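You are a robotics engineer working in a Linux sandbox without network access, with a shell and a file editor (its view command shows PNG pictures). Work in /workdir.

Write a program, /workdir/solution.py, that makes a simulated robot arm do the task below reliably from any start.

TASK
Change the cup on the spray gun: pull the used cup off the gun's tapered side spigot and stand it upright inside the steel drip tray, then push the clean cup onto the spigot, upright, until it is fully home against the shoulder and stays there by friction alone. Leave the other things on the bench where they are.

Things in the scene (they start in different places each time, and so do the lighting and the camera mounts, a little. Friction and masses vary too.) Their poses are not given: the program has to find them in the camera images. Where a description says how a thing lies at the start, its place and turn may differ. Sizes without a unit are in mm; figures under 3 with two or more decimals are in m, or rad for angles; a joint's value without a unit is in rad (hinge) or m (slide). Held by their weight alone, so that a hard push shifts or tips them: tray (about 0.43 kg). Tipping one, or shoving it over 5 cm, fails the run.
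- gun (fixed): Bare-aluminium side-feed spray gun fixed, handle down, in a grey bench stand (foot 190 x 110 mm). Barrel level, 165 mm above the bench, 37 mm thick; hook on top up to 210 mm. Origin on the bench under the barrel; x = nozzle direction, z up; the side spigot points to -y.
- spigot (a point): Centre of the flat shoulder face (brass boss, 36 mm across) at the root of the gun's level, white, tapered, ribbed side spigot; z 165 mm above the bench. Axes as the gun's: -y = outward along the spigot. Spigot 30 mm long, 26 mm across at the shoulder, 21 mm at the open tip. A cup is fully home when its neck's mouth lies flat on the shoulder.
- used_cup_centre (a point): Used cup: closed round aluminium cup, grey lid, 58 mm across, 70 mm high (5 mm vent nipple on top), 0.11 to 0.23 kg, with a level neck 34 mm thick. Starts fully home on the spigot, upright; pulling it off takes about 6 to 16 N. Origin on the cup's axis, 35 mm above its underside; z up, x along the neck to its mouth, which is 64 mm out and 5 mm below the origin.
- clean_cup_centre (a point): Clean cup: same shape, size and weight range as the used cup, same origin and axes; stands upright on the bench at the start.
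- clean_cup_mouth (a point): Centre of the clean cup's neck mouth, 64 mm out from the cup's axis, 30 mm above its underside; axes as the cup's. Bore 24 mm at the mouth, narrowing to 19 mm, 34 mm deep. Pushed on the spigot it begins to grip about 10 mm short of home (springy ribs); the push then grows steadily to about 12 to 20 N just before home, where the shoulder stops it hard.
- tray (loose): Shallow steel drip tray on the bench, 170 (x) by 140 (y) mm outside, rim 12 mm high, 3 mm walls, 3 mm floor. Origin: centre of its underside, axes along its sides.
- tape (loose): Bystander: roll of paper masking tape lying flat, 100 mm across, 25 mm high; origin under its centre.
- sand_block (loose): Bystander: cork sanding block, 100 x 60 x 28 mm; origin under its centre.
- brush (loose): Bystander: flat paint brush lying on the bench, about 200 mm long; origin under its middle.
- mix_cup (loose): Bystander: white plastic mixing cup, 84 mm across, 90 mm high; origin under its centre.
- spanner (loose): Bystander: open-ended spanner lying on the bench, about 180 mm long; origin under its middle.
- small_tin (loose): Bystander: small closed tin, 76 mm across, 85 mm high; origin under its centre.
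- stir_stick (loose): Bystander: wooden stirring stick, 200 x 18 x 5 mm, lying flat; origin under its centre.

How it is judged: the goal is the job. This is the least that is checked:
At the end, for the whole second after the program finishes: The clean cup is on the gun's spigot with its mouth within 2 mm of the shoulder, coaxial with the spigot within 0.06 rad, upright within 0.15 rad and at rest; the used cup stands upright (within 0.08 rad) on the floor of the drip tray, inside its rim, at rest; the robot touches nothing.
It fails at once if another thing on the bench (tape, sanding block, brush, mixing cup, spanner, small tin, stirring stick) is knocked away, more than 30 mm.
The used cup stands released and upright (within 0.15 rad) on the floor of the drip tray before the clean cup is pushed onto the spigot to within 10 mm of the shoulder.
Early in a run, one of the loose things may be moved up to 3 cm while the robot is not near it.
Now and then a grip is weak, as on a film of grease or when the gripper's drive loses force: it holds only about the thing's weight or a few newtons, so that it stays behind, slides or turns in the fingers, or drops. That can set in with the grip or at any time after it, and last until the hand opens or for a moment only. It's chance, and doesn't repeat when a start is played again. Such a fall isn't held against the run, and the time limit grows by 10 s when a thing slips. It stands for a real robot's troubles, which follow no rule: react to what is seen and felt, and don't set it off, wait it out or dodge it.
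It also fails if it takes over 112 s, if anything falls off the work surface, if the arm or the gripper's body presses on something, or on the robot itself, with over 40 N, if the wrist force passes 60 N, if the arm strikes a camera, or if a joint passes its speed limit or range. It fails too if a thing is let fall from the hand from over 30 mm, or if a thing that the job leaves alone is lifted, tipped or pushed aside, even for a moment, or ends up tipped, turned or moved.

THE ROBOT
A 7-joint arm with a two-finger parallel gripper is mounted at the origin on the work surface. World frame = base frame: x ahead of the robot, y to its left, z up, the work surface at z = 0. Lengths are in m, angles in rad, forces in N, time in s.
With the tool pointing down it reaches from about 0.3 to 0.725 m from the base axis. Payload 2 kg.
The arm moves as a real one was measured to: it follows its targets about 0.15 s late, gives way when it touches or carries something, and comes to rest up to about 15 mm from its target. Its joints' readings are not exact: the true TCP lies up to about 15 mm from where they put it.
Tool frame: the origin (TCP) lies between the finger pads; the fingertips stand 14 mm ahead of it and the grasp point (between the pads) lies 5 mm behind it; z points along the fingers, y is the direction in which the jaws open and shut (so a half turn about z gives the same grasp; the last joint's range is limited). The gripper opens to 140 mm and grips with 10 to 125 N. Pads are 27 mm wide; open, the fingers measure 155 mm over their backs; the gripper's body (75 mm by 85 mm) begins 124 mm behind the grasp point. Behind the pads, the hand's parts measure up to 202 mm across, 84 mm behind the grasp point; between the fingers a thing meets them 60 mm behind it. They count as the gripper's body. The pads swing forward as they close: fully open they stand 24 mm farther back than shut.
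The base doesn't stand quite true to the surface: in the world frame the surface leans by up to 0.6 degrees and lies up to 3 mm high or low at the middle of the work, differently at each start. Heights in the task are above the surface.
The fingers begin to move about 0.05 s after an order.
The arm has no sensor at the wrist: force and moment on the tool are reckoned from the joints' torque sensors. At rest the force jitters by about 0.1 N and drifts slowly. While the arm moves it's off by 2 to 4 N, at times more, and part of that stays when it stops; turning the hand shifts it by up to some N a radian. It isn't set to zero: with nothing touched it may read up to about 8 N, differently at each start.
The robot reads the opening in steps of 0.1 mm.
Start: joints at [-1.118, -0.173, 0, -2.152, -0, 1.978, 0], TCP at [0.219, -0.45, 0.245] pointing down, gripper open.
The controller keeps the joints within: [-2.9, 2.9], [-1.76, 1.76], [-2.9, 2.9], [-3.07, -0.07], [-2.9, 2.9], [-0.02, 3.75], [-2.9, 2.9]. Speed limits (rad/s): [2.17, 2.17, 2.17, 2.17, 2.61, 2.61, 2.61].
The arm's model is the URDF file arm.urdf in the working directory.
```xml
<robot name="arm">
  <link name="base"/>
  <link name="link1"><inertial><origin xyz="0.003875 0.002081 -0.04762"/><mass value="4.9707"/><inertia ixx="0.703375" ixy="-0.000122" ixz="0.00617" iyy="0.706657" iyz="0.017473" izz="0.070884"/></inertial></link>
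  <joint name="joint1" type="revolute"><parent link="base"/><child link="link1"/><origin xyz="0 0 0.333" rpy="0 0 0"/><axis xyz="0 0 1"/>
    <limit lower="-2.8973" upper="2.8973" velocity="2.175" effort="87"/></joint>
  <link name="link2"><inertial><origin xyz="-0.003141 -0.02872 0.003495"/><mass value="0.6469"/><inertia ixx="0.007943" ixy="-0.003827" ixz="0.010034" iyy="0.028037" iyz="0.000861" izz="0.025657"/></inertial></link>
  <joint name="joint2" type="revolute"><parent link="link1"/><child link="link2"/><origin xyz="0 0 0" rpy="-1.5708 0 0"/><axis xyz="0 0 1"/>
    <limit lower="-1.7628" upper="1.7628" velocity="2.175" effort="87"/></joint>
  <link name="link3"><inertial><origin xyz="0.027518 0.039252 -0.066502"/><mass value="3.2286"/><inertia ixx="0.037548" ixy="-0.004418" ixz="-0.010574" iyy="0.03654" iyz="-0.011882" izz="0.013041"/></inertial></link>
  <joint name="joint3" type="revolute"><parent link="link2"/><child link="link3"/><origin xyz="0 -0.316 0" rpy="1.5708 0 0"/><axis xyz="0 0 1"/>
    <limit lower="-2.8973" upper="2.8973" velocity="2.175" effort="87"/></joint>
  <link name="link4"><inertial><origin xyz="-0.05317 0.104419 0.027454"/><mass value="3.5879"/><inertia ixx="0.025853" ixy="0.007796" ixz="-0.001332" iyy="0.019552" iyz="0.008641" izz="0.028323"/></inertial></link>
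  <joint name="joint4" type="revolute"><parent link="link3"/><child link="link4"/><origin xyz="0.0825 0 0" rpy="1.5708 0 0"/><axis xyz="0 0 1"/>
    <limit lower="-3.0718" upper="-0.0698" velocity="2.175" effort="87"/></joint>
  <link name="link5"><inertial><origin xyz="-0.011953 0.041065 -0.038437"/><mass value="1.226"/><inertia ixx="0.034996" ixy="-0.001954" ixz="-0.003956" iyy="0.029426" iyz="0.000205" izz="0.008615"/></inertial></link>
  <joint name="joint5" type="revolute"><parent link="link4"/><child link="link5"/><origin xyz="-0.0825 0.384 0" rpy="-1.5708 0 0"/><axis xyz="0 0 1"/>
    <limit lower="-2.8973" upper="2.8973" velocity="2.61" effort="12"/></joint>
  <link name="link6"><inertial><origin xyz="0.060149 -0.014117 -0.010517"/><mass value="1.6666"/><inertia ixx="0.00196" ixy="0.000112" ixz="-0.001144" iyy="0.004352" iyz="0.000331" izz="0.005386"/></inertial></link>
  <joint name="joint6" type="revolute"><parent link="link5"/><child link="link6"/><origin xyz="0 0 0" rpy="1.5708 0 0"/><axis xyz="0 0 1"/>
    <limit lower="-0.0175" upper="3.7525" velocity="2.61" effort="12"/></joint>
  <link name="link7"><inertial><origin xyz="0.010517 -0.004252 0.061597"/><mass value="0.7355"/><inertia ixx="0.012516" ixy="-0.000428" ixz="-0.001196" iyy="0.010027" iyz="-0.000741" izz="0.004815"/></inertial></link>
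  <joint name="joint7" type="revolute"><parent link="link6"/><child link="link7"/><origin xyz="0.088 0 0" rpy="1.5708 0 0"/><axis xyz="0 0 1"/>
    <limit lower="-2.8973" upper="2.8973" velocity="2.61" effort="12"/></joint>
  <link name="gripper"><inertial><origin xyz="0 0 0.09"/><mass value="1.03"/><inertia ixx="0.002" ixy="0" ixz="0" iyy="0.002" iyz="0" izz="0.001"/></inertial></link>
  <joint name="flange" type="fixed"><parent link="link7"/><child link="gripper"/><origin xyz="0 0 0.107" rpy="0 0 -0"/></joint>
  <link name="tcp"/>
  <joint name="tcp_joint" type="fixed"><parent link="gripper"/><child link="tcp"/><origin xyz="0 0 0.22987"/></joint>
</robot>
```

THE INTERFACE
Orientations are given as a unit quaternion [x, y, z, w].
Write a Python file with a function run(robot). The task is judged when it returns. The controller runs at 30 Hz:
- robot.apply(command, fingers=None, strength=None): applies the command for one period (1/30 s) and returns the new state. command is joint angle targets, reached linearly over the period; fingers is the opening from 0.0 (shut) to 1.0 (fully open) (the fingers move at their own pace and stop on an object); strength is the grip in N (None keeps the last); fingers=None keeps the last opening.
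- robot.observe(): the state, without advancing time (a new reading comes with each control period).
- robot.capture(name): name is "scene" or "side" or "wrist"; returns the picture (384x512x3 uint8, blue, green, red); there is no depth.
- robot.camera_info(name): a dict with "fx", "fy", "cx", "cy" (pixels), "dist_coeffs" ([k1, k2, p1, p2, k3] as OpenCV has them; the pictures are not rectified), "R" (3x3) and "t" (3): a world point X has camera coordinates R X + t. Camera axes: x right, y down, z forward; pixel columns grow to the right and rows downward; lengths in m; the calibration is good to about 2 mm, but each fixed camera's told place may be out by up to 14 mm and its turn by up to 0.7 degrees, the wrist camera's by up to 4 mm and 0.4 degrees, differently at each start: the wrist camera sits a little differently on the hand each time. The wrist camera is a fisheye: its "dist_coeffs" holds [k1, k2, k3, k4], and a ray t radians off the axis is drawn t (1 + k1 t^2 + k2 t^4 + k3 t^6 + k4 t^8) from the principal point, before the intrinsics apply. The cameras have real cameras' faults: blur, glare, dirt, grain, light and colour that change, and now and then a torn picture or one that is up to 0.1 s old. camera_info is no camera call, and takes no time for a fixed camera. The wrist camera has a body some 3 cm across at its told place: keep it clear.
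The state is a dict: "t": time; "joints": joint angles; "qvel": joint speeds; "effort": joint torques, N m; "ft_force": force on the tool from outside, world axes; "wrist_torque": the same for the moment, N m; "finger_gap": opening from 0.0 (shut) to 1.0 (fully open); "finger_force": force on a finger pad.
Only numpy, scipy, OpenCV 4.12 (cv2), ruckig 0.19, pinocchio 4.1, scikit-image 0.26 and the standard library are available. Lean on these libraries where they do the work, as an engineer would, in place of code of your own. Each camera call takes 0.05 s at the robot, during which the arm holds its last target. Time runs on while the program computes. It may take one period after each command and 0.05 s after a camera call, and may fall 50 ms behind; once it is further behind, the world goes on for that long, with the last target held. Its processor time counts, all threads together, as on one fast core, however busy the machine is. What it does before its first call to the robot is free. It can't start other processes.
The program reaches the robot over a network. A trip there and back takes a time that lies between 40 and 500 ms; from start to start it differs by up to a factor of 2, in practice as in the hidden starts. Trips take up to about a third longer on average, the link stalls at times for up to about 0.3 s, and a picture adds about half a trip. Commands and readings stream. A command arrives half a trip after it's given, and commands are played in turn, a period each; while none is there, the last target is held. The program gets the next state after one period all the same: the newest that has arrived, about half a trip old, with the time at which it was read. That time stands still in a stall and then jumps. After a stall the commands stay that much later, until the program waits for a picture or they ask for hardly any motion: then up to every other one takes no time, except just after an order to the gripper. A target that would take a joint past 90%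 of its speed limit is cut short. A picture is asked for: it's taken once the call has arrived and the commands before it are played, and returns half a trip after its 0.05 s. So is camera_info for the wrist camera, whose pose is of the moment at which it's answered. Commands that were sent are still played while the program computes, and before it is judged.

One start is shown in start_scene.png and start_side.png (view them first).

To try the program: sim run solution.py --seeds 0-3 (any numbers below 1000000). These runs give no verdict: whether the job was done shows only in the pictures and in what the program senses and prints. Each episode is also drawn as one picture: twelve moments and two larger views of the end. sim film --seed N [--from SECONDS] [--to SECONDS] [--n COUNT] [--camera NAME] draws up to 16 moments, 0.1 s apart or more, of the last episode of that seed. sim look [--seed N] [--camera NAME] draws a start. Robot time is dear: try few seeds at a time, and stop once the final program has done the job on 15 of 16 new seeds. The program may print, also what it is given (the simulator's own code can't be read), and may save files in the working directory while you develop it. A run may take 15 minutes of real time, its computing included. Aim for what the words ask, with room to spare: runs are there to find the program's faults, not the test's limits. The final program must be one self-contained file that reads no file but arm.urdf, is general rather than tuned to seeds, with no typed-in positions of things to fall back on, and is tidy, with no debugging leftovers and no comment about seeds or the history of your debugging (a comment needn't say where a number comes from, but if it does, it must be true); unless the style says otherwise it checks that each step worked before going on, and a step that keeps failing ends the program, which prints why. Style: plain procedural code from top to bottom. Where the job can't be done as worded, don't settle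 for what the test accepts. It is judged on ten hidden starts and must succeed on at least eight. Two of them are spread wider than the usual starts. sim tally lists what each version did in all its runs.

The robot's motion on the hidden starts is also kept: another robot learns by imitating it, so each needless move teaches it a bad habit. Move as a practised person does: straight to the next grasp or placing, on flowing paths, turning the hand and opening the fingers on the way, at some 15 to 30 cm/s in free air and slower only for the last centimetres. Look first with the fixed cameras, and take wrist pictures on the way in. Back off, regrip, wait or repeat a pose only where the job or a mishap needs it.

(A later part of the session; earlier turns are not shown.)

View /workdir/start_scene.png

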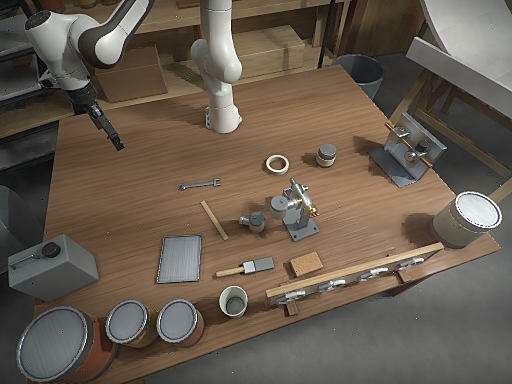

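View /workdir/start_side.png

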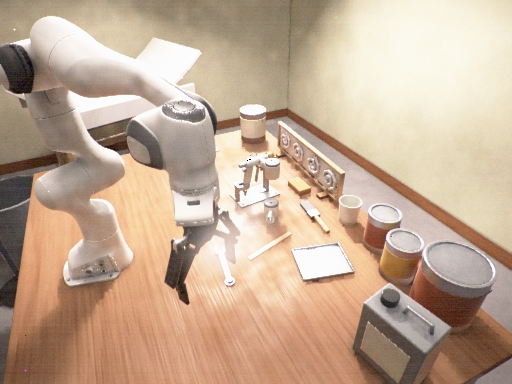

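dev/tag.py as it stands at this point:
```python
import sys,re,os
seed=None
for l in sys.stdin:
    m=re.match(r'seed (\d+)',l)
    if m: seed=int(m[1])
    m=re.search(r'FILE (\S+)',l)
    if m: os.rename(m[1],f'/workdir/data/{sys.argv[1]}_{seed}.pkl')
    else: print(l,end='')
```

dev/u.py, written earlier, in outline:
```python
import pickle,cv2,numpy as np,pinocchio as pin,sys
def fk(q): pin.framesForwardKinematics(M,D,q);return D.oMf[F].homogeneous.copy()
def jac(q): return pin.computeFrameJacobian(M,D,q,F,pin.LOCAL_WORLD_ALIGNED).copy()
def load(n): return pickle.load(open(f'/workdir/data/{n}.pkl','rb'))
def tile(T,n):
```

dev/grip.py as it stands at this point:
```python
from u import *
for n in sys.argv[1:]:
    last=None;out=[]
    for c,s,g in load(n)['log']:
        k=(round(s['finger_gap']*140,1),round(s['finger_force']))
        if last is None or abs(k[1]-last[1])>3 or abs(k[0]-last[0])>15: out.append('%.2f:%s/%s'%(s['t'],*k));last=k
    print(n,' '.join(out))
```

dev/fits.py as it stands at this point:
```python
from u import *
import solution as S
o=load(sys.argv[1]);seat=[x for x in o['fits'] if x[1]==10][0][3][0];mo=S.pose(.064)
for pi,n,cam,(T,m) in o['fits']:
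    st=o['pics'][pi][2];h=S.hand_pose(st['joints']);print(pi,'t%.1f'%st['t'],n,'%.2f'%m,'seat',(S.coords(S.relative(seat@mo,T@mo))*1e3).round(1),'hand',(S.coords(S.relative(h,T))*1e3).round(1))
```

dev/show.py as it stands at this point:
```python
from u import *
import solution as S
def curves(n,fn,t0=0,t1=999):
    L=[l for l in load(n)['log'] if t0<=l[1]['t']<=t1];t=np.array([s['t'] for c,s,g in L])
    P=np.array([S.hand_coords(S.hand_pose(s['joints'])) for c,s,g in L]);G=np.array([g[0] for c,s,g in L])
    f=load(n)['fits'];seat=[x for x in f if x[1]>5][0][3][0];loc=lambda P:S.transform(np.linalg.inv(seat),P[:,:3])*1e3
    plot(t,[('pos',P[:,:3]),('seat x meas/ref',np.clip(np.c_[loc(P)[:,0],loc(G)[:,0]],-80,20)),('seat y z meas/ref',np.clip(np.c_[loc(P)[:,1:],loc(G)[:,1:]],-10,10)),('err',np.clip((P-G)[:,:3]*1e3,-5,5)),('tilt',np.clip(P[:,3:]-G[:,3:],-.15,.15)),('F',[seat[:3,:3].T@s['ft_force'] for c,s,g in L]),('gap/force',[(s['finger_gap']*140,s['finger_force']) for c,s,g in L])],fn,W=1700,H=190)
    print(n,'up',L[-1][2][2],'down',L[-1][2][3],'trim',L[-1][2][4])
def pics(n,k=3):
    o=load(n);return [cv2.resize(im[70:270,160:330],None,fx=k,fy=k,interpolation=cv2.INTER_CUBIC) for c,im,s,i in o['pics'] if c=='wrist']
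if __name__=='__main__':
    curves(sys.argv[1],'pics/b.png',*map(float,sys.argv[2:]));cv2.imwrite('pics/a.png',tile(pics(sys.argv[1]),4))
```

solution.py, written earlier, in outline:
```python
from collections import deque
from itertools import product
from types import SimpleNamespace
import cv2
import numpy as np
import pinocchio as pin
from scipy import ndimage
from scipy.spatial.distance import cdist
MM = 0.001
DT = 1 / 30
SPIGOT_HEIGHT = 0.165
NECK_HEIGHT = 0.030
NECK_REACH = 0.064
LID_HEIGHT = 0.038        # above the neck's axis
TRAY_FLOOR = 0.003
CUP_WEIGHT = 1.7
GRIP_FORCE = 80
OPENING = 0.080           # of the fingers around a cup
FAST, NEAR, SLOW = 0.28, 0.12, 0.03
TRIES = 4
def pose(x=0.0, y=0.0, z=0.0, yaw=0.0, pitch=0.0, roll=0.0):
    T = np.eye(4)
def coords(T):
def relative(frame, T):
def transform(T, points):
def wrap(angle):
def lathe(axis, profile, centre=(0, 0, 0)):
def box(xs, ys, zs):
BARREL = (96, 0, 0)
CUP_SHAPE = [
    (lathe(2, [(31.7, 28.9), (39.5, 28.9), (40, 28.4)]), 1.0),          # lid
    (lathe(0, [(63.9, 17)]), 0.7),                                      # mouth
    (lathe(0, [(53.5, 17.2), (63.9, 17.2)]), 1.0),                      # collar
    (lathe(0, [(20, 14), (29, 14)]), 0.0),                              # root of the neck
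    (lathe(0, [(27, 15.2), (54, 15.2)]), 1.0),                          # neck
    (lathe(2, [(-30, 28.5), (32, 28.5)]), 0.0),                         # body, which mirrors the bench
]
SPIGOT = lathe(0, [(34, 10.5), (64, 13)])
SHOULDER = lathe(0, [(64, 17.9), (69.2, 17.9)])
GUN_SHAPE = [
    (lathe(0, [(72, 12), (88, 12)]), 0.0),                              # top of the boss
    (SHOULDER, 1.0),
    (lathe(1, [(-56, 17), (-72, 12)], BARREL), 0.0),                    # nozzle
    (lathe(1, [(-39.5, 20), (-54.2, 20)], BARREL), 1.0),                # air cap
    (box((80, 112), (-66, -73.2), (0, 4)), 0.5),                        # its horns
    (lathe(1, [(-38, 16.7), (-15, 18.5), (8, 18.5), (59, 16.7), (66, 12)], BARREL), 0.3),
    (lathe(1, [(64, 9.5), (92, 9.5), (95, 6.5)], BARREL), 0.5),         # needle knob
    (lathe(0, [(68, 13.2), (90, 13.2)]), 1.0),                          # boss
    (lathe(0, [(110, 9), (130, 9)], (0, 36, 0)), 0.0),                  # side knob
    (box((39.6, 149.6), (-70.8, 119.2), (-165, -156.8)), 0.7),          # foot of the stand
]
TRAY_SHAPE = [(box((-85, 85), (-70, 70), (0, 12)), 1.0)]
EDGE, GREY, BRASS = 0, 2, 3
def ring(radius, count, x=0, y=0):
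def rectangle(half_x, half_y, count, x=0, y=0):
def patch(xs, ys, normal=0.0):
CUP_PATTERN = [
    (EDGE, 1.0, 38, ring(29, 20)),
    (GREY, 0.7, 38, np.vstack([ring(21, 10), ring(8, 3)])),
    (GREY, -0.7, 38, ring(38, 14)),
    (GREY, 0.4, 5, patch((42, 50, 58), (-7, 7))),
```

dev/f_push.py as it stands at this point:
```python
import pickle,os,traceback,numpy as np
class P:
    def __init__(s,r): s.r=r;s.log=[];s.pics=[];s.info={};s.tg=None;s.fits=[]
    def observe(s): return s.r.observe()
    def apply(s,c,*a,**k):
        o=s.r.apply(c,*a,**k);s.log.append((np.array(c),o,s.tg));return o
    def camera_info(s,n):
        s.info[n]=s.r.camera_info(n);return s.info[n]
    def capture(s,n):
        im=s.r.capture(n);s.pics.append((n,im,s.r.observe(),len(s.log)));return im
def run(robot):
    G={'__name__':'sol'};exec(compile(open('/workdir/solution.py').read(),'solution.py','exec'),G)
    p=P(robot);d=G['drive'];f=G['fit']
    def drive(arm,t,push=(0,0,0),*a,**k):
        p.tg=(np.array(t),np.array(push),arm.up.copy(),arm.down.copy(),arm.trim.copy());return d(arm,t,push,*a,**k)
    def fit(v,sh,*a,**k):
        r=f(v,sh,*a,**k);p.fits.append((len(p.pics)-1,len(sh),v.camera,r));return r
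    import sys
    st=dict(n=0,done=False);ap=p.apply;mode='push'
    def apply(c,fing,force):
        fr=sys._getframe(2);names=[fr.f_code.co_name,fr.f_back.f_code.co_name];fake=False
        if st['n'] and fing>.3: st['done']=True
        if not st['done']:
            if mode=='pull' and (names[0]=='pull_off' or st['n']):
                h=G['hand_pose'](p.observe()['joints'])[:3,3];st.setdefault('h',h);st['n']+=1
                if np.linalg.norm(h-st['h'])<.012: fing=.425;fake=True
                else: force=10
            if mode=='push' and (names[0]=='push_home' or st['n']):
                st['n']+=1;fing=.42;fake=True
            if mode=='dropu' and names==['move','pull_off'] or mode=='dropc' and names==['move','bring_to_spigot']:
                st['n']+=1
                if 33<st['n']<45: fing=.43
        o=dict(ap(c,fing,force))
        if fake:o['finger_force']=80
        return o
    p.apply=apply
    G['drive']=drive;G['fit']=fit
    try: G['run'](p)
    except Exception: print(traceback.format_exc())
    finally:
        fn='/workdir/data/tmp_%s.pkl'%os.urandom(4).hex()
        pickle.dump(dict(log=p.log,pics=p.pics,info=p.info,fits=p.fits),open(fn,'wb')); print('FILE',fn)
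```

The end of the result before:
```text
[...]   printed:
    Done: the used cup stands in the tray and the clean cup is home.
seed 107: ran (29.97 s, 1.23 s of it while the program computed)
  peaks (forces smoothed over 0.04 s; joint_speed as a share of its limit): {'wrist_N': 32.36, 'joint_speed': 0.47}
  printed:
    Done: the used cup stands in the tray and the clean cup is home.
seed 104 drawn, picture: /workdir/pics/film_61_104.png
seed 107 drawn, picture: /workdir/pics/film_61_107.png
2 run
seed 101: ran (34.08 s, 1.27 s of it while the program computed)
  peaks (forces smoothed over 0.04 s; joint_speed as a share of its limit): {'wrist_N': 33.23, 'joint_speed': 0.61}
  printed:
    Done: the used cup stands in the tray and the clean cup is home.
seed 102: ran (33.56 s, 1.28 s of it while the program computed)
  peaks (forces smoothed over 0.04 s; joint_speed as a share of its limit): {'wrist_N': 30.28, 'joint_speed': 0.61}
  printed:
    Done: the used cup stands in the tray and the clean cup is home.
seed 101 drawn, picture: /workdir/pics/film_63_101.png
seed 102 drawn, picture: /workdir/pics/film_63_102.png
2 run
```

```bash
cd /workdir; sed -i 's/_getframe(2)/_getframe(3)/' dev/f_*.py; sim run dev/f_pull.py --seeds 100 | python3 dev/tag.py pull | tee /tmp/o; grep -q looking /tmp/o && (sim run dev/f_push.py --seeds 103 | python3 dev/tag.py push; sim run dev/f_dropu.py --seeds 104,107 | python3 dev/tag.py du;sim run dev/f_dropc.py --seeds 101,102 | python3 dev/tag.py dc)
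```

```text
seed 100: ran (35.16 s, 1.52 s of it while the program computed)
  peaks (forces smoothed over 0.04 s; joint_speed as a share of its limit): {'wrist_N': 29.71, 'joint_speed': 0.48}
  printed:
    The used cup is neither in the hand nor standing in the tray: looking for it.
    Done: the used cup stands in the tray and the clean cup is home.
seed 100 drawn, picture: /workdir/pics/film_64_100.png
1 run
seed 103: ran (40.84 s, 1.65 s of it while the program computed)
  peaks (forces smoothed over 0.04 s; joint_speed as a share of its limit): {'wrist_N': 33.16, 'joint_speed': 0.36}
  printed:
    The clean cup isn't surely home: gripping it to push again.
    The clean cup isn't surely home: gripping it to push again.
    Done: the used cup stands in the tray and the clean cup is home.
seed 103 drawn, picture: /workdir/pics/film_65_103.png
1 run
seed 104: stopped at 19.68 s: the arm or the gripper's body pressed on something with over 40 N (19.68 s, 1.43 s of it while the program computed)
  peaks (forces smoothed over 0.04 s; joint_speed as a share of its limit): {'wrist_N': 59.05, 'joint_speed': 1.02}
  printed:
    The used cup is neither in the hand nor standing in the tray: looking for it.
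seed 107: stopped at 29.14 s: the force at the wrist passed 60 N (29.14 s, 2.13 s of it while the program computed)
  peaks (forces smoothed over 0.04 s; joint_speed as a share of its limit): {'wrist_N': 60.49, 'joint_speed': 0.68}
  printed:
    The grip on the spigot's cup is weak: gripping again.
    The grip on the spigot's cup is weak: gripping again.
    The grip on the spigot's cup is weak: gripping again.
    The used cup is neither in the hand nor standing in the tray: looking for it.
    No firm grip on the standing cup: trying again.
seed 104 drawn, picture: /workdir/pics/film_67_104.png
seed 107 drawn, picture: /workdir/pics/film_67_107.png
2 run
seed 101: ran (38.79 s, 2.5 s of it while the program computed)
  peaks (forces smoothed over 0.04 s; joint_speed as a share of its limit): {'wrist_N': 11.51, 'joint_speed': 0.76}
  printed:
    The clean cup sits badly in the fingers: putting it down to grip it anew.
    The clean cup is neither in the hand nor on the spigot: looking for it.
    No firm grip on the standing cup: trying again.
    Stopped: no upright cup is to be found; one that lies on its side can't be righted.
seed 102: ran (41.71 s, 1.92 s of it while the program computed)
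  peaks (forces smoothed over 0.04 s; joint_speed as a share of its limit): {'wrist_N': 30.62, 'joint_speed': 0.6}
  printed:
    The clean cup sits badly in the fingers: putting it down to grip it anew.
    The clean cup is neither in the hand nor on the spigot: looking for it.
    Done: the used cup stands in the tray and the clean cup is home.
seed 101 drawn, picture: /workdir/pics/film_69_101.png
seed 102 drawn, picture: /workdir/pics/film_69_102.png
2 run
```

```bash
cd /workdir; python3 - <<'E'
import sys;sys.path.insert(0,'dev')
from u import *
T=[]
for n,a in(('du_104',4),('du_107',7),('dc_101',7),('dc_102',7)):
    o=load(n);print(n,[(i,p[0],round(p[2]['t'],1),[round(float(f[3][1]),2) for f in o['fits'] if f[0]==i][:7]) for i,p in enumerate(o['pics'])][a:])
    r=[p[1] for p in o['pics'][a:a+4]];T+=r+[0*r[0]]*(4-len(r))
cv2.imwrite('pics/c.png',tile(T,4))
E
python3 dev/grip.py push_103; python3 dev/fits.py push_103 | awk '$1>=8' | cut -c1-140; python3 dev/show.py push_103 21 41
```

View /workdir/pics/c.png

View /workdir/pics/film_67_104.png

View /workdir/pics/film_67_107.png

View /workdir/pics/b.png

```text
du_104 [(4, 'scene', 12.3, []), (5, 'wrist', 12.9, []), (6, 'wrist', 15.6, [0.48, 0.46, 0.45, 0.51, 0.5, 0.49, 0.43]), (7, 'wrist', 16.5, [0.4, 0.43, 0.4, 0.39, 0.39, 0.4, 0.38]), (8, 'wrist', 18.9, [0.34, 0.36, 0.36, 0.35, 0.36, 0.4, 0.34])]
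du_107 [(7, 'scene', 14.9, []), (8, 'wrist', 15.4, []), (9, 'wrist', 18.3, [0.56, 0.54, 0.55, 0.44, 0.46, 0.45, 0.39]), (10, 'wrist', 20.4, [0.61, 0.59, 0.57, 0.45, 0.59, 0.48, 0.45]), (11, 'wrist', 23.9, [0.42, 0.46, 0.42, 0.45, 0.4, 0.4, 0.43]), (12, 'wrist', 24.6, [0.5, 0.47, 0.48, 0.47, 0.37, 0.39, 0.39]), (13, 'wrist', 25.3, [0.5, 0.45, 0.53, 0.47, 0.44, 0.41, 0.37]), (14, 'wrist', 26.0, [0.52, 0.46, 0.53, 0.44, 0.55, 0.4, 0.44])]
dc_101 [(7, 'scene', 23.8, []), (8, 'wrist', 24.5, []), (9, 'wrist', 26.9, [0.68, 0.63, 0.65, 0.48, 0.58, 0.46, 0.55]), (10, 'wrist', 30.6, [0.44, 0.42, 0.47, 0.39, 0.38, 0.38, 0.36]), (11, 'wrist', 31.5, [0.45, 0.47, 0.52, 0.43, 0.46, 0.37, 0.4]), (12, 'wrist', 32.3, [0.44, 0.5, 0.46, 0.38, 0.46, 0.36, 0.39]), (13, 'wrist', 33.1, [0.5, 0.51, 0.44, 0.34, 0.44, 0.41, 0.4]), (14, 'wrist', 36.4, [0.47, 0.47, 0.46, 0.47, 0.42, 0.45, 0.43]), (15, 'wrist', 37.1, [0.4, 0.39, 0.37, 0.38, 0.35, 0.4, 0.4])]
dc_102 [(7, 'scene', 22.9, []), (8, 'wrist', 23.7, []), (9, 'wrist', 26.1, [0.85, 0.85, 0.85, 0.71, 0.71, 0.71, 0.69]), (10, 'wrist', 31.6, [0.7, 0.58, 0.6, 0.59, 0.61, 0.55, 0.63]), (11, 'wrist', 40.1, [0.81, 0.86])]
push_103 1.66:140.0/0 1.99:117.6/0 2.06:101.8/0 5.55:86.0/0 7.53:56.1/80 12.57:57.0/36 13.03:80.0/0 17.58:63.9/0 17.62:56.6/57 17.65:56.1/80 23.71:58.4/0 25.05:79.5/0 28.70:55.8/80 31.27:56.7/42 31.31:63.6/0 31.38:78.8/0 35.02:56.1/84 37.84:62.0/0 37.91:78.0/0
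8 t26.5 10 0.82 seat [-1.9  1.3 -2.  -3.4  7.6  1.2] hand [ 27.1  -0.2 -86.   -3.2  -0.7  -1. ]
8 t26.5 6 0.38 seat [-7.3  1.1 -1.8 -4.5  6.7 45.3] hand [ 21.7  -0.4 -85.9  -4.3  -1.6  43.2]
8 t26.5 6 0.79 seat [-15.1   1.1  -2.2  -5.    7.3  23.7] hand [ 13.9  -0.3 -86.3  -4.8  -1.   21.6]
9 t28.6 10 0.83 seat [-0.1  0.5  0.2 -1.5  3.1 -0.2] hand [14.3 -0.5  0.2 -4.  -2.1  0.8]
9 t28.6 6 0.62 seat [-12.8   0.6   0.2  -1.    3.5  -0.1] hand [ 1.5 -0.4  0.1 -3.5 -1.7  0.8]
10 t32.8 10 0.82 seat [-2.   1.6 -2.8 -2.3  0.5  1. ] hand [ 24.8  -0.2 -87.9   2.6  -7.   -0.2]
10 t32.8 6 0.80 seat [-5.6  1.6 -2.4 -2.  -0.7 -6.6] hand [ 21.1  -0.1 -87.7   2.9  -8.2  -7.9]
11 t34.9 10 0.85 seat [-0.1  0.8 -0.2 -1.4 -3.  -0.1] hand [ 3.6  0.1 -0.8  1.1 -6.8  1.8]
11 t34.9 6 0.66 seat [-3.1  1.1 -0.3 -0.1 -3.1 -0.2] hand [ 0.5  0.3 -0.9  2.5 -6.9  1.7]
12 t39.3 10 0.82 seat [-1.6  1.5 -3.3 -2.   1.4  1.9] hand [ 25.    0.4 -88.    3.    0.4   1.7]
12 t39.3 6 0.88 seat [-2.9  1.4 -3.  -2.5  1.5 -0.3] hand [ 23.6   0.4 -87.7   2.5   0.5  -0.5]
push_103 up [ 1.1261 -0.1316  0.6095  1.4267  0.9221  1.0446  0.365 ] down [-0.8344 -3.4404 -0.4886 -0.2502 -0.8227 -0.6916 -0.3798] trim [ 0.1145  0.1778  0.0112 -0.028  -0.0977  0.0489  0.0611]
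```

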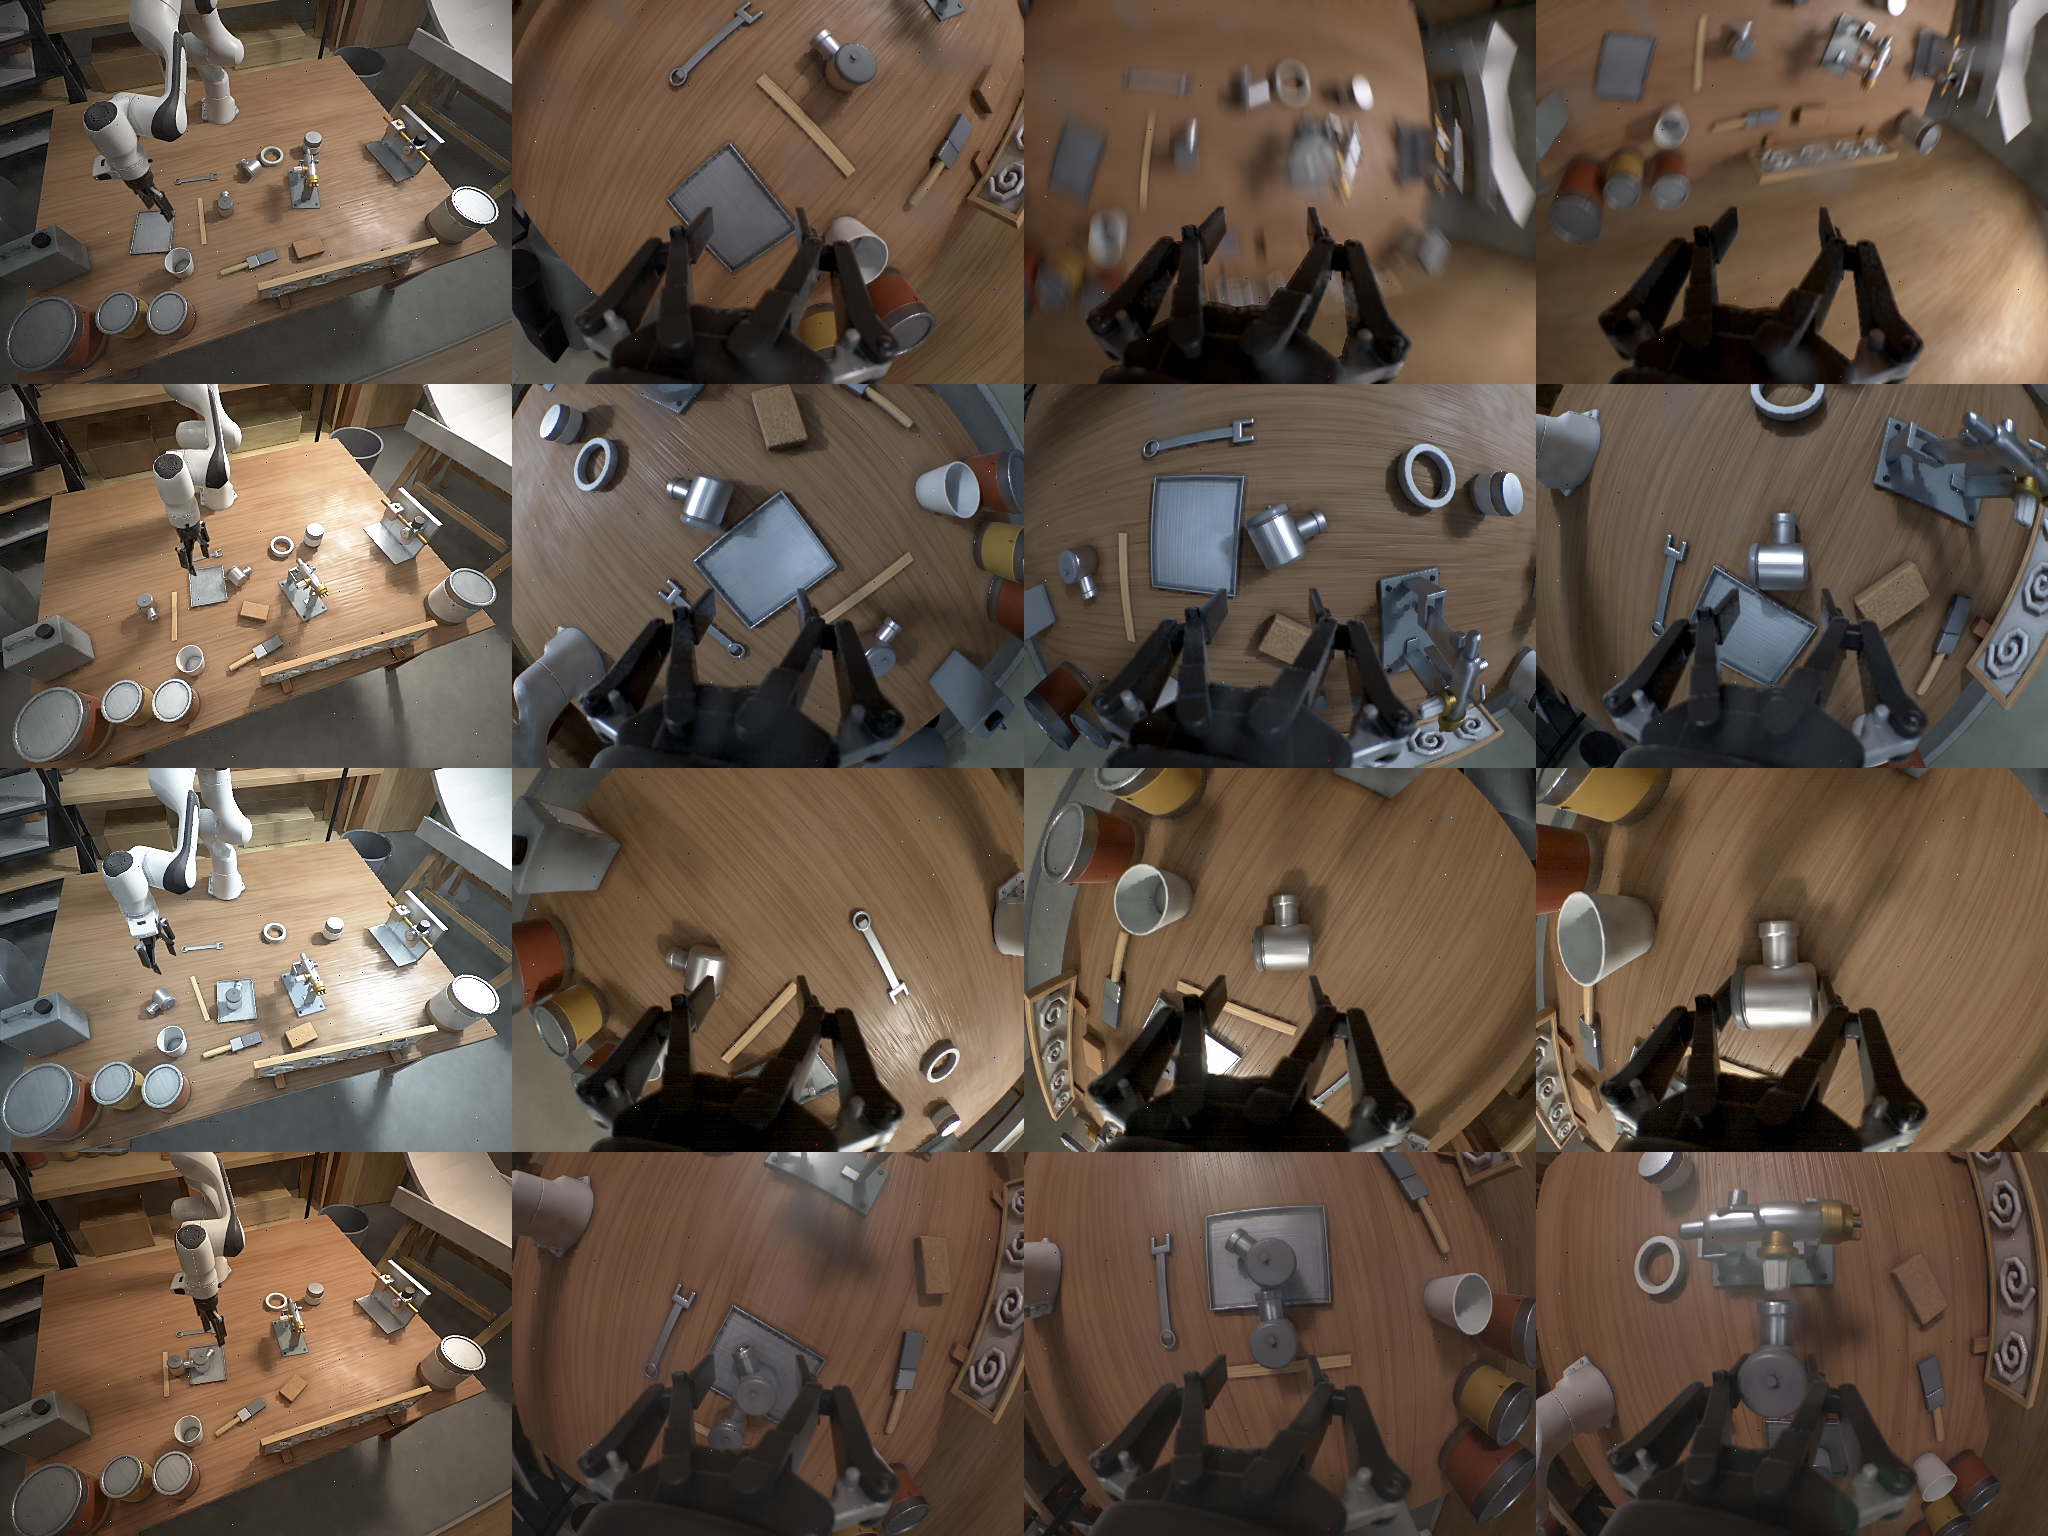

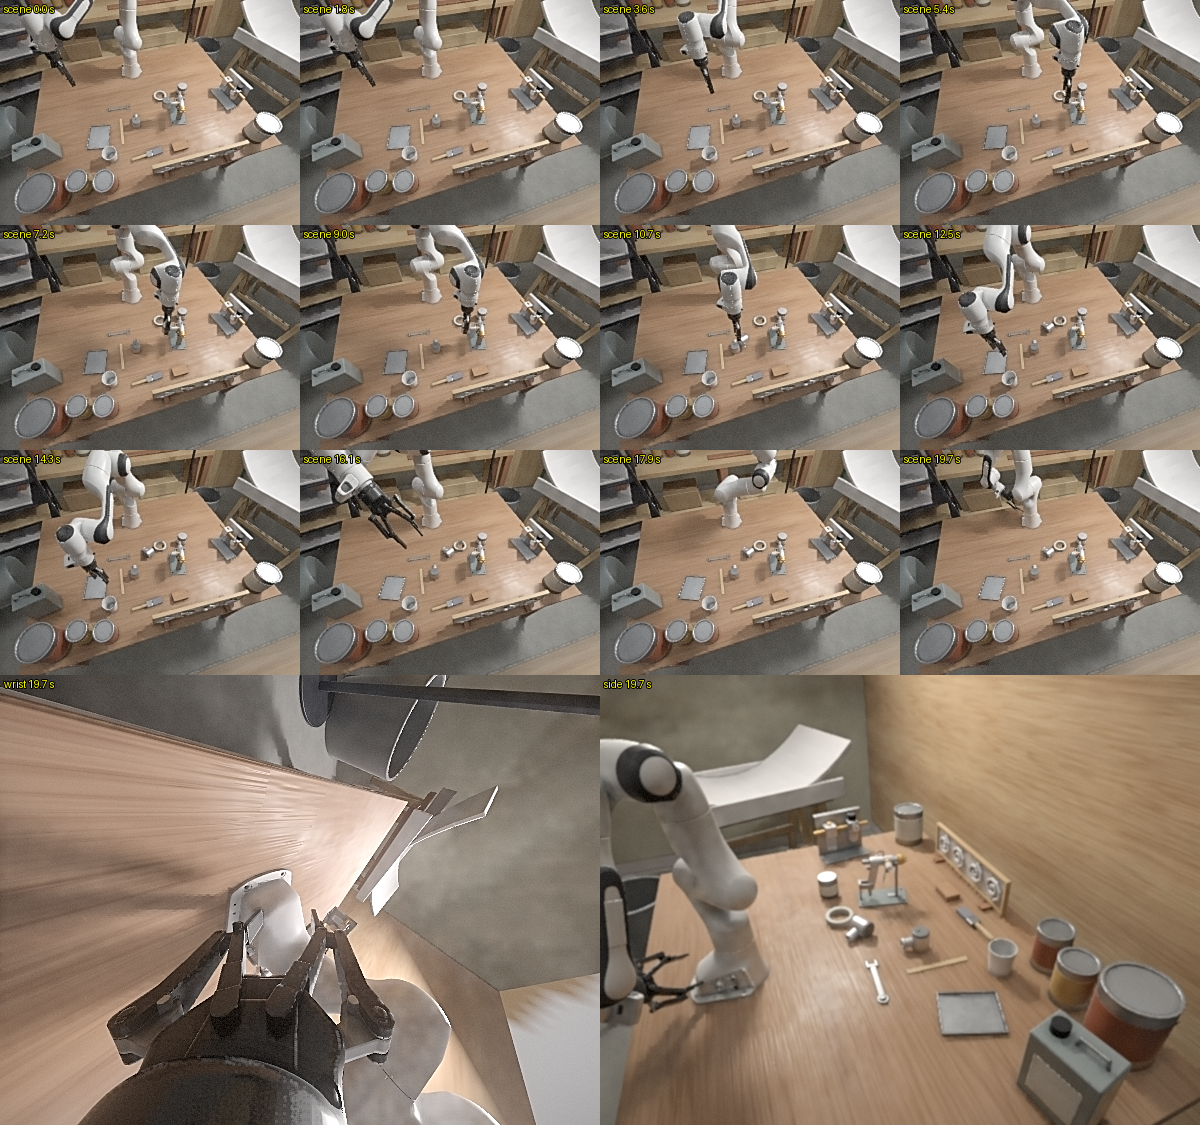

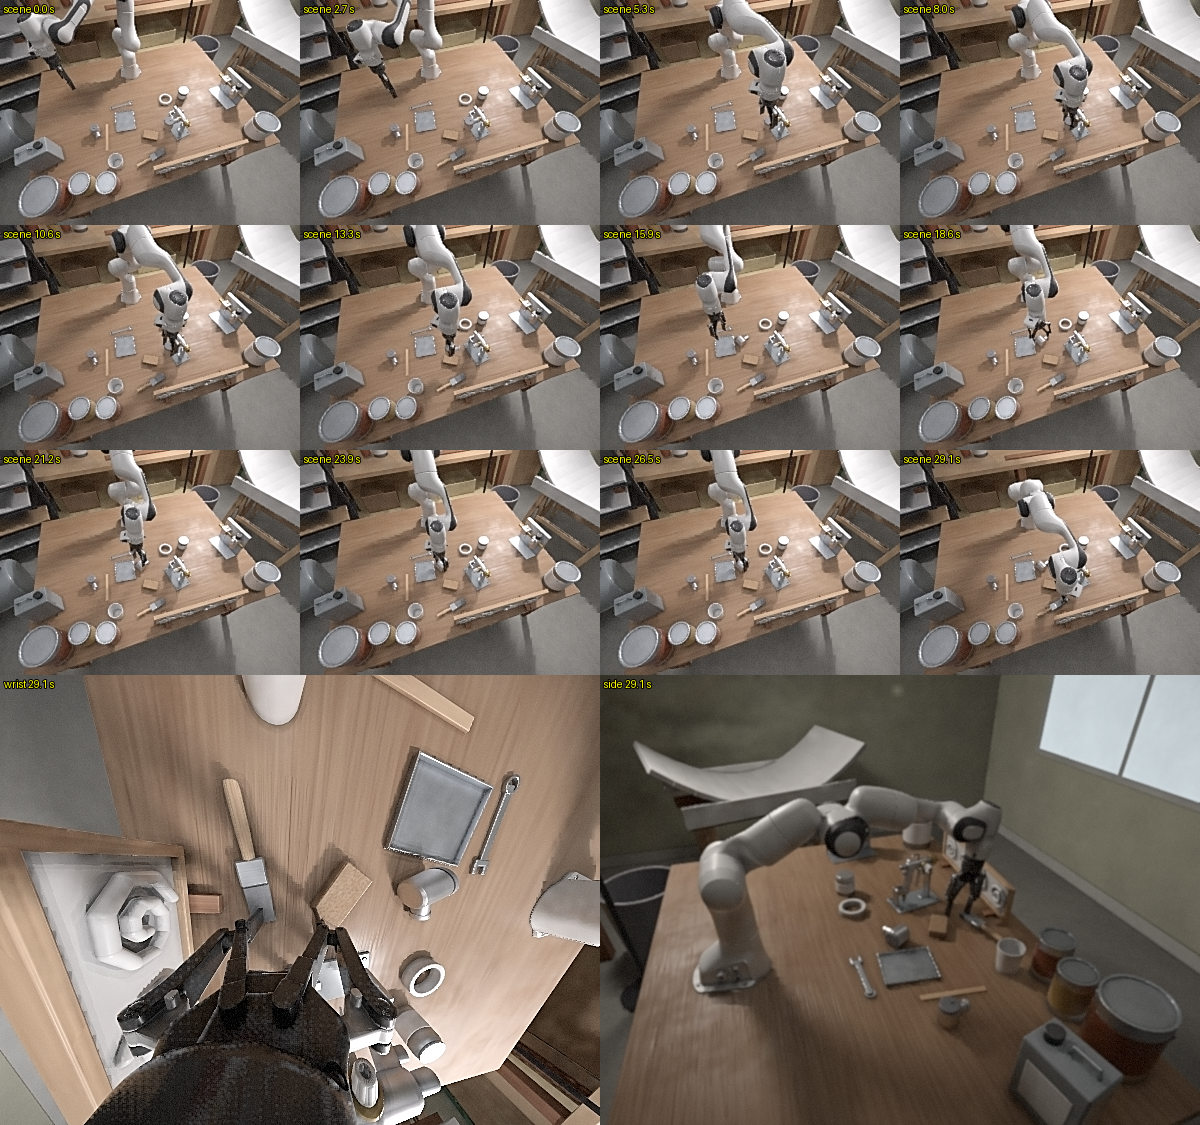

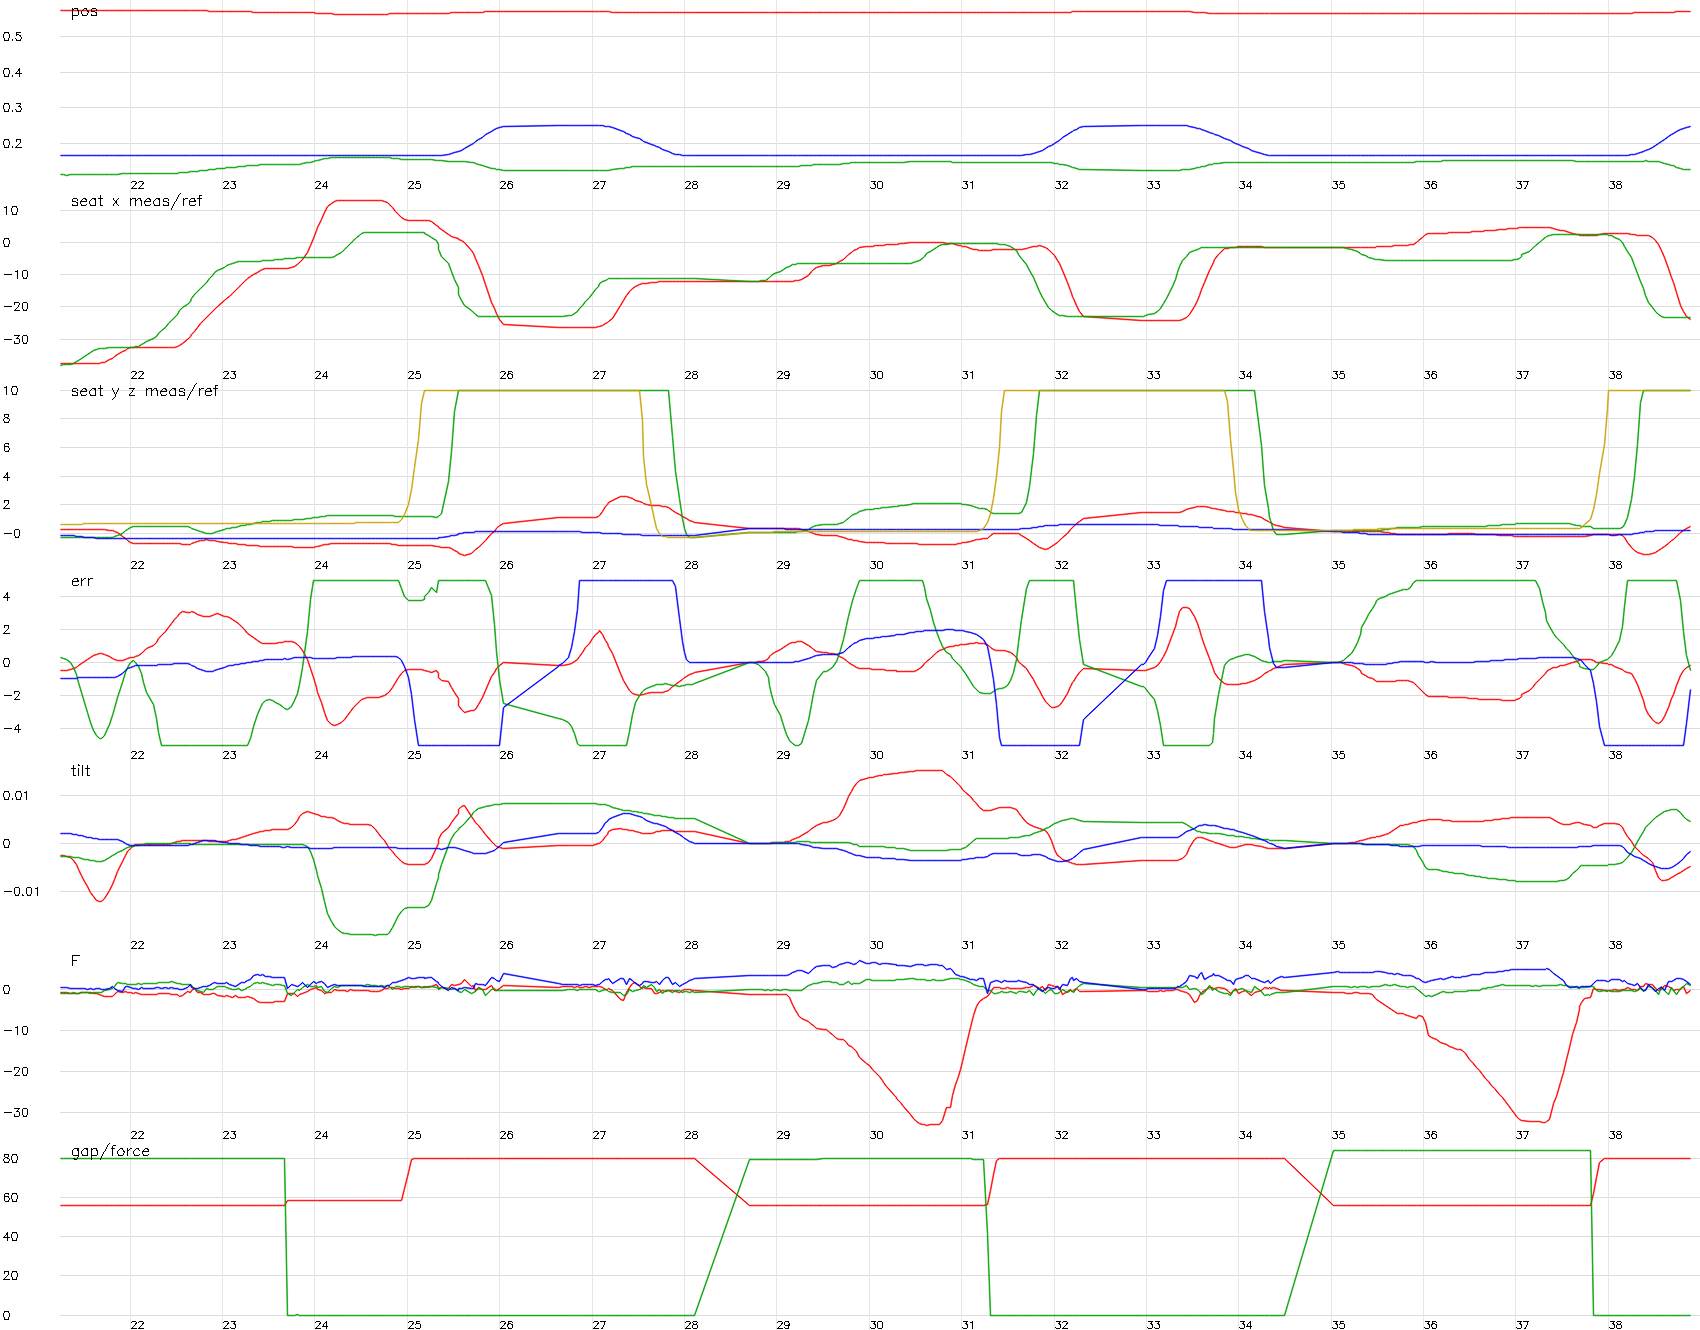

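```bash
cd /workdir; cat > dev/stats.py <<'E'
from u import *
import solution as S,glob,os
mo=S.pose(.064)
for n in sorted(os.path.basename(f)[:-4] for p in sys.argv[1:] for f in glob.glob(f'data/{p}_*')):
    o=load(n);best={}
    for pi,k,cam,(T,m) in o['fits']:
        if (pi,k) not in best or m>best[pi,k][1]: best[pi,k]=(T,m)
    try:
        B=max(pi for pi,k in best if k==11);A=max(pi for pi,k in best if k==10 and pi<B);E=len(o['pics'])-1;tr=max(pi for pi,k in best if k==1)
        held=S.relative(S.hand_pose(o['pics'][B][2]['joints']),best[B,6][0]);seat=pin.SE3.Interpolate(pin.SE3(best[A,10][0]),pin.SE3(best[B,11][0]),.5 if np.linalg.norm(pin.log3(held[:3,:3].copy()))<.13 else 1.).homogeneous
        L=o['log'][o['pics'][B][3]:o['pics'][B+1][3]];f=np.array([(L[0][1]['ft_force']-s['ft_force'])@seat[:3,0] for c,s,g in L]);i=np.argmax(f>25)
        mp=lambda i:S.relative(seat@mo,S.hand_pose(L[i][1]['joints'])@held@mo)[:3,3]*1e3
        j=max(k for k in range(len(L)) if L[k][1]['finger_force']>70);s=L[f.argmax()][1];h=S.hand_pose(s['joints']);dF=s['ft_force']-L[0][1]['ft_force']
        Mm=seat[:3,:3].T@(s['wrist_torque']-L[0][1]['wrist_torque']+np.cross((h@S.pose(z=.23))[:3,3]-(seat@mo)[:3,3],dF))
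        print('%9s'%n,'x@15,20,25,max',np.round([mp(np.argmax(f>v))[0] for v in(15,20,25,f.max()-.01)],1),'rest',mp(j).round(1),'M',Mm.round(1),'final',(S.coords(S.relative(best[E,10][0],best[E,6][0]))[[0,5]]*1e3).round(1),'tray',(S.relative(best[tr,1][0],best[tr+1,6][0])[:3,3]*1e3).round(),'share',' '.join('%.2f'%best[k][1] for k in[(min(p for p,k in best if k==16),16),(A,10),(A,6),(tr,1),(tr+1,6),(tr+2,6),(B,6),(B,11),(E,6)]))
    except Exception as e: print(n,repr(e))
E
python3 dev/stats.py c d; python3 - <<'E'
import sys;sys.path.insert(0,'dev')
from u import *
import solution as S
for z in(.03,.165,.25):
    q=np.array([0,.3,0,-2,0,2.3,1.57]);r=[]
    for x in np.arange(.55,.80,.005):
        for _ in range(3):q=S.solve_joints(S.pose(x,0,z,1.57),q)
        if x>.715:r.append('%.3f:%.2f'%(x,q[3]))
    print(z,*r)
E
```

```text
      c_0 x@15,20,25,max [1.3 1.8 1.9 2.4] rest [ 0.4 -0.9  1.8] M [-0.1  3.   0.1] final [-1.4 10. ] tray [ -4. -16.  30.] share 0.83 0.88 0.83 0.99 0.76 0.90 0.76 0.80 0.85
     c_16 x@15,20,25,max [1.  1.3 1.7 2.1] rest [ 0.1 -0.5  0.5] M [-0.1  3.2  0.1] final [-1.  -3.2] tray [  8. -11.  29.] share 0.83 0.88 0.79 1.00 0.73 0.90 0.81 0.83 0.73
     c_17 x@15,20,25,max [1.5 1.9 2.3 2.7] rest [ 0.1 -0.5  0.8] M [-0.3  4.1 -0.3] final [-1.2  2.6] tray [12. -8. 31.] share 0.79 0.82 0.80 1.00 0.70 0.86 0.78 0.75 0.91
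     c_23 x@15,20,25,max [1.4 1.8 2.2 2.7] rest [ 0.3 -0.8  1.6] M [ 0.   2.7 -0. ] final [-1.4  4.3] tray [ -2. -12.  31.] share 0.85 0.92 0.72 0.97 0.77 0.78 0.72 0.74 0.81
      c_3 x@15,20,25,max [1.1 1.6 1.9 2.5] rest [-0.2 -0.3  1. ] M [-0.3  2.9  0.2] final [-1.7 16.2] tray [-10.  -9.  36.] share 0.83 0.85 0.83 0.97 0.88 0.88 0.88 0.85 0.90
      c_9 x@15,20,25,max [1.1 1.5 2.  2.6] rest [-0.2 -0.3  0.4] M [-0.4  3.3  0.5] final [-1.2 -4.1] tray [-13.  -7.  33.] share 0.92 0.86 0.82 0.83 0.77 0.79 0.87 0.69 0.89
    d_100 x@15,20,25,max [0.7 1.1 1.5 2. ] rest [-0.2 -1.  -1.7] M [ 0.1  2.8 -0.2] final [-1.3 31.8] tray [ 2. 12. 30.] share 0.81 0.91 0.77 0.97 0.72 0.93 0.73 0.81 0.91
    d_101 x@15,20,25,max [1.4 2.  2.4 3.3] rest [ 0.4 -0.6  1.8] M [-0.4  2.5 -0.2] final [-1.  15.4] tray [-12.   5.  30.] share 0.83 0.86 0.86 1.00 0.72 0.95 0.74 0.79 0.94
    d_102 x@15,20,25,max [0.8 1.2 1.6 1.8] rest [-0.3 -0.8 -0.7] M [0.1 3.4 0.4] final [-1.6  6.3] tray [-10.  11.  28.] share 0.89 0.87 0.79 1.00 0.72 0.79 0.77 0.83 0.83
    d_103 x@15,20,25,max [1.4 1.8 2.3 2.8] rest [ 0.4 -0.1  0.8] M [ 0.1  3.2 -0.3] final [-0.8 10.4] tray [-5. 15. 30.] share 0.84 0.88 0.84 1.00 0.74 0.92 0.80 0.86 0.86
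    d_104 x@15,20,25,max [1.2 1.6 2.  2.4] rest [ 0.1 -0.8  0. ] M [-0.   3.   0.4] final [-1.5  3.7] tray [-12.   8.  30.] share 0.85 0.87 0.77 0.98 0.63 0.86 0.76 0.85 0.85
    d_105 x@15,20,25,max [1.4 1.8 2.2 2.7] rest [ 0.3 -0.1  0.7] M [-0.4  2.6  0.3] final [-0.9 14.8] tray [11.  8. 36.] share 0.85 0.87 0.82 0.95 0.79 0.90 0.81 0.86 0.82
    d_106 x@15,20,25,max [1.7 2.1 2.7 3.4] rest [ 0.3 -0.5  1.3] M [-0.2  2.9  0.1] final [-1.7 24.3] tray [-8. 12. 31.] share 0.90 0.84 0.75 0.93 0.69 0.94 0.72 0.81 0.84
    d_107 x@15,20,25,max [1.7 2.2 2.7 3.5] rest [ 0.4 -0.4  0.8] M [0.2 3.1 0. ] final [-0.6 15.6] tray [ 8. 10. 36.] share 0.72 0.83 0.83 1.00 0.67 0.93 0.78 0.79 0.96
    d_108 x@15,20,25,max [1.2 1.6 2.  2.7] rest [ 0.2 -0.4  1.6] M [-0.2  2.8  0.4] final [-2.   4.5] tray [-10. -10.  30.] share 0.81 0.86 0.70 1.00 0.72 0.83 0.72 0.87 0.81
    d_109 x@15,20,25,max [0.8 1.2 1.8 2.4] rest [-0.4 -0.8  3.2] M [-0.5  3.  -0.1] final [ -1.  -15.3] tray [ 9. 12. 35.] share 0.87 0.86 0.83 0.95 0.85 0.91 0.77 0.73 0.85
0.03 0.715:-1.49 0.720:-1.46 0.725:-1.43 0.730:-1.40 0.735:-1.37 0.740:-1.34 0.745:-1.30 0.750:-1.27 0.755:-1.23 0.760:-1.19 0.765:-1.15 0.770:-1.11 0.775:-1.06 0.780:-1.01 0.785:-0.96 0.790:-0.90 0.795:-0.83
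0.165 0.715:-1.36 0.720:-1.33 0.725:-1.30 0.730:-1.26 0.735:-1.23 0.740:-1.19 0.745:-1.15 0.750:-1.11 0.755:-1.06 0.760:-1.01 0.765:-0.96 0.770:-0.90 0.775:-0.83 0.780:-0.75 0.785:-0.62 0.790:-0.57 0.795:-0.57
0.25 0.715:-1.16 0.720:-1.13 0.725:-1.08 0.730:-1.04 0.735:-0.99 0.740:-0.94 0.745:-0.88 0.750:-0.81 0.755:-0.72 0.760:-0.57 0.765:-0.57 0.770:-0.57 0.775:-0.57 0.780:-0.57 0.785:-1.07 0.790:-0.57 0.795:-0.57
```

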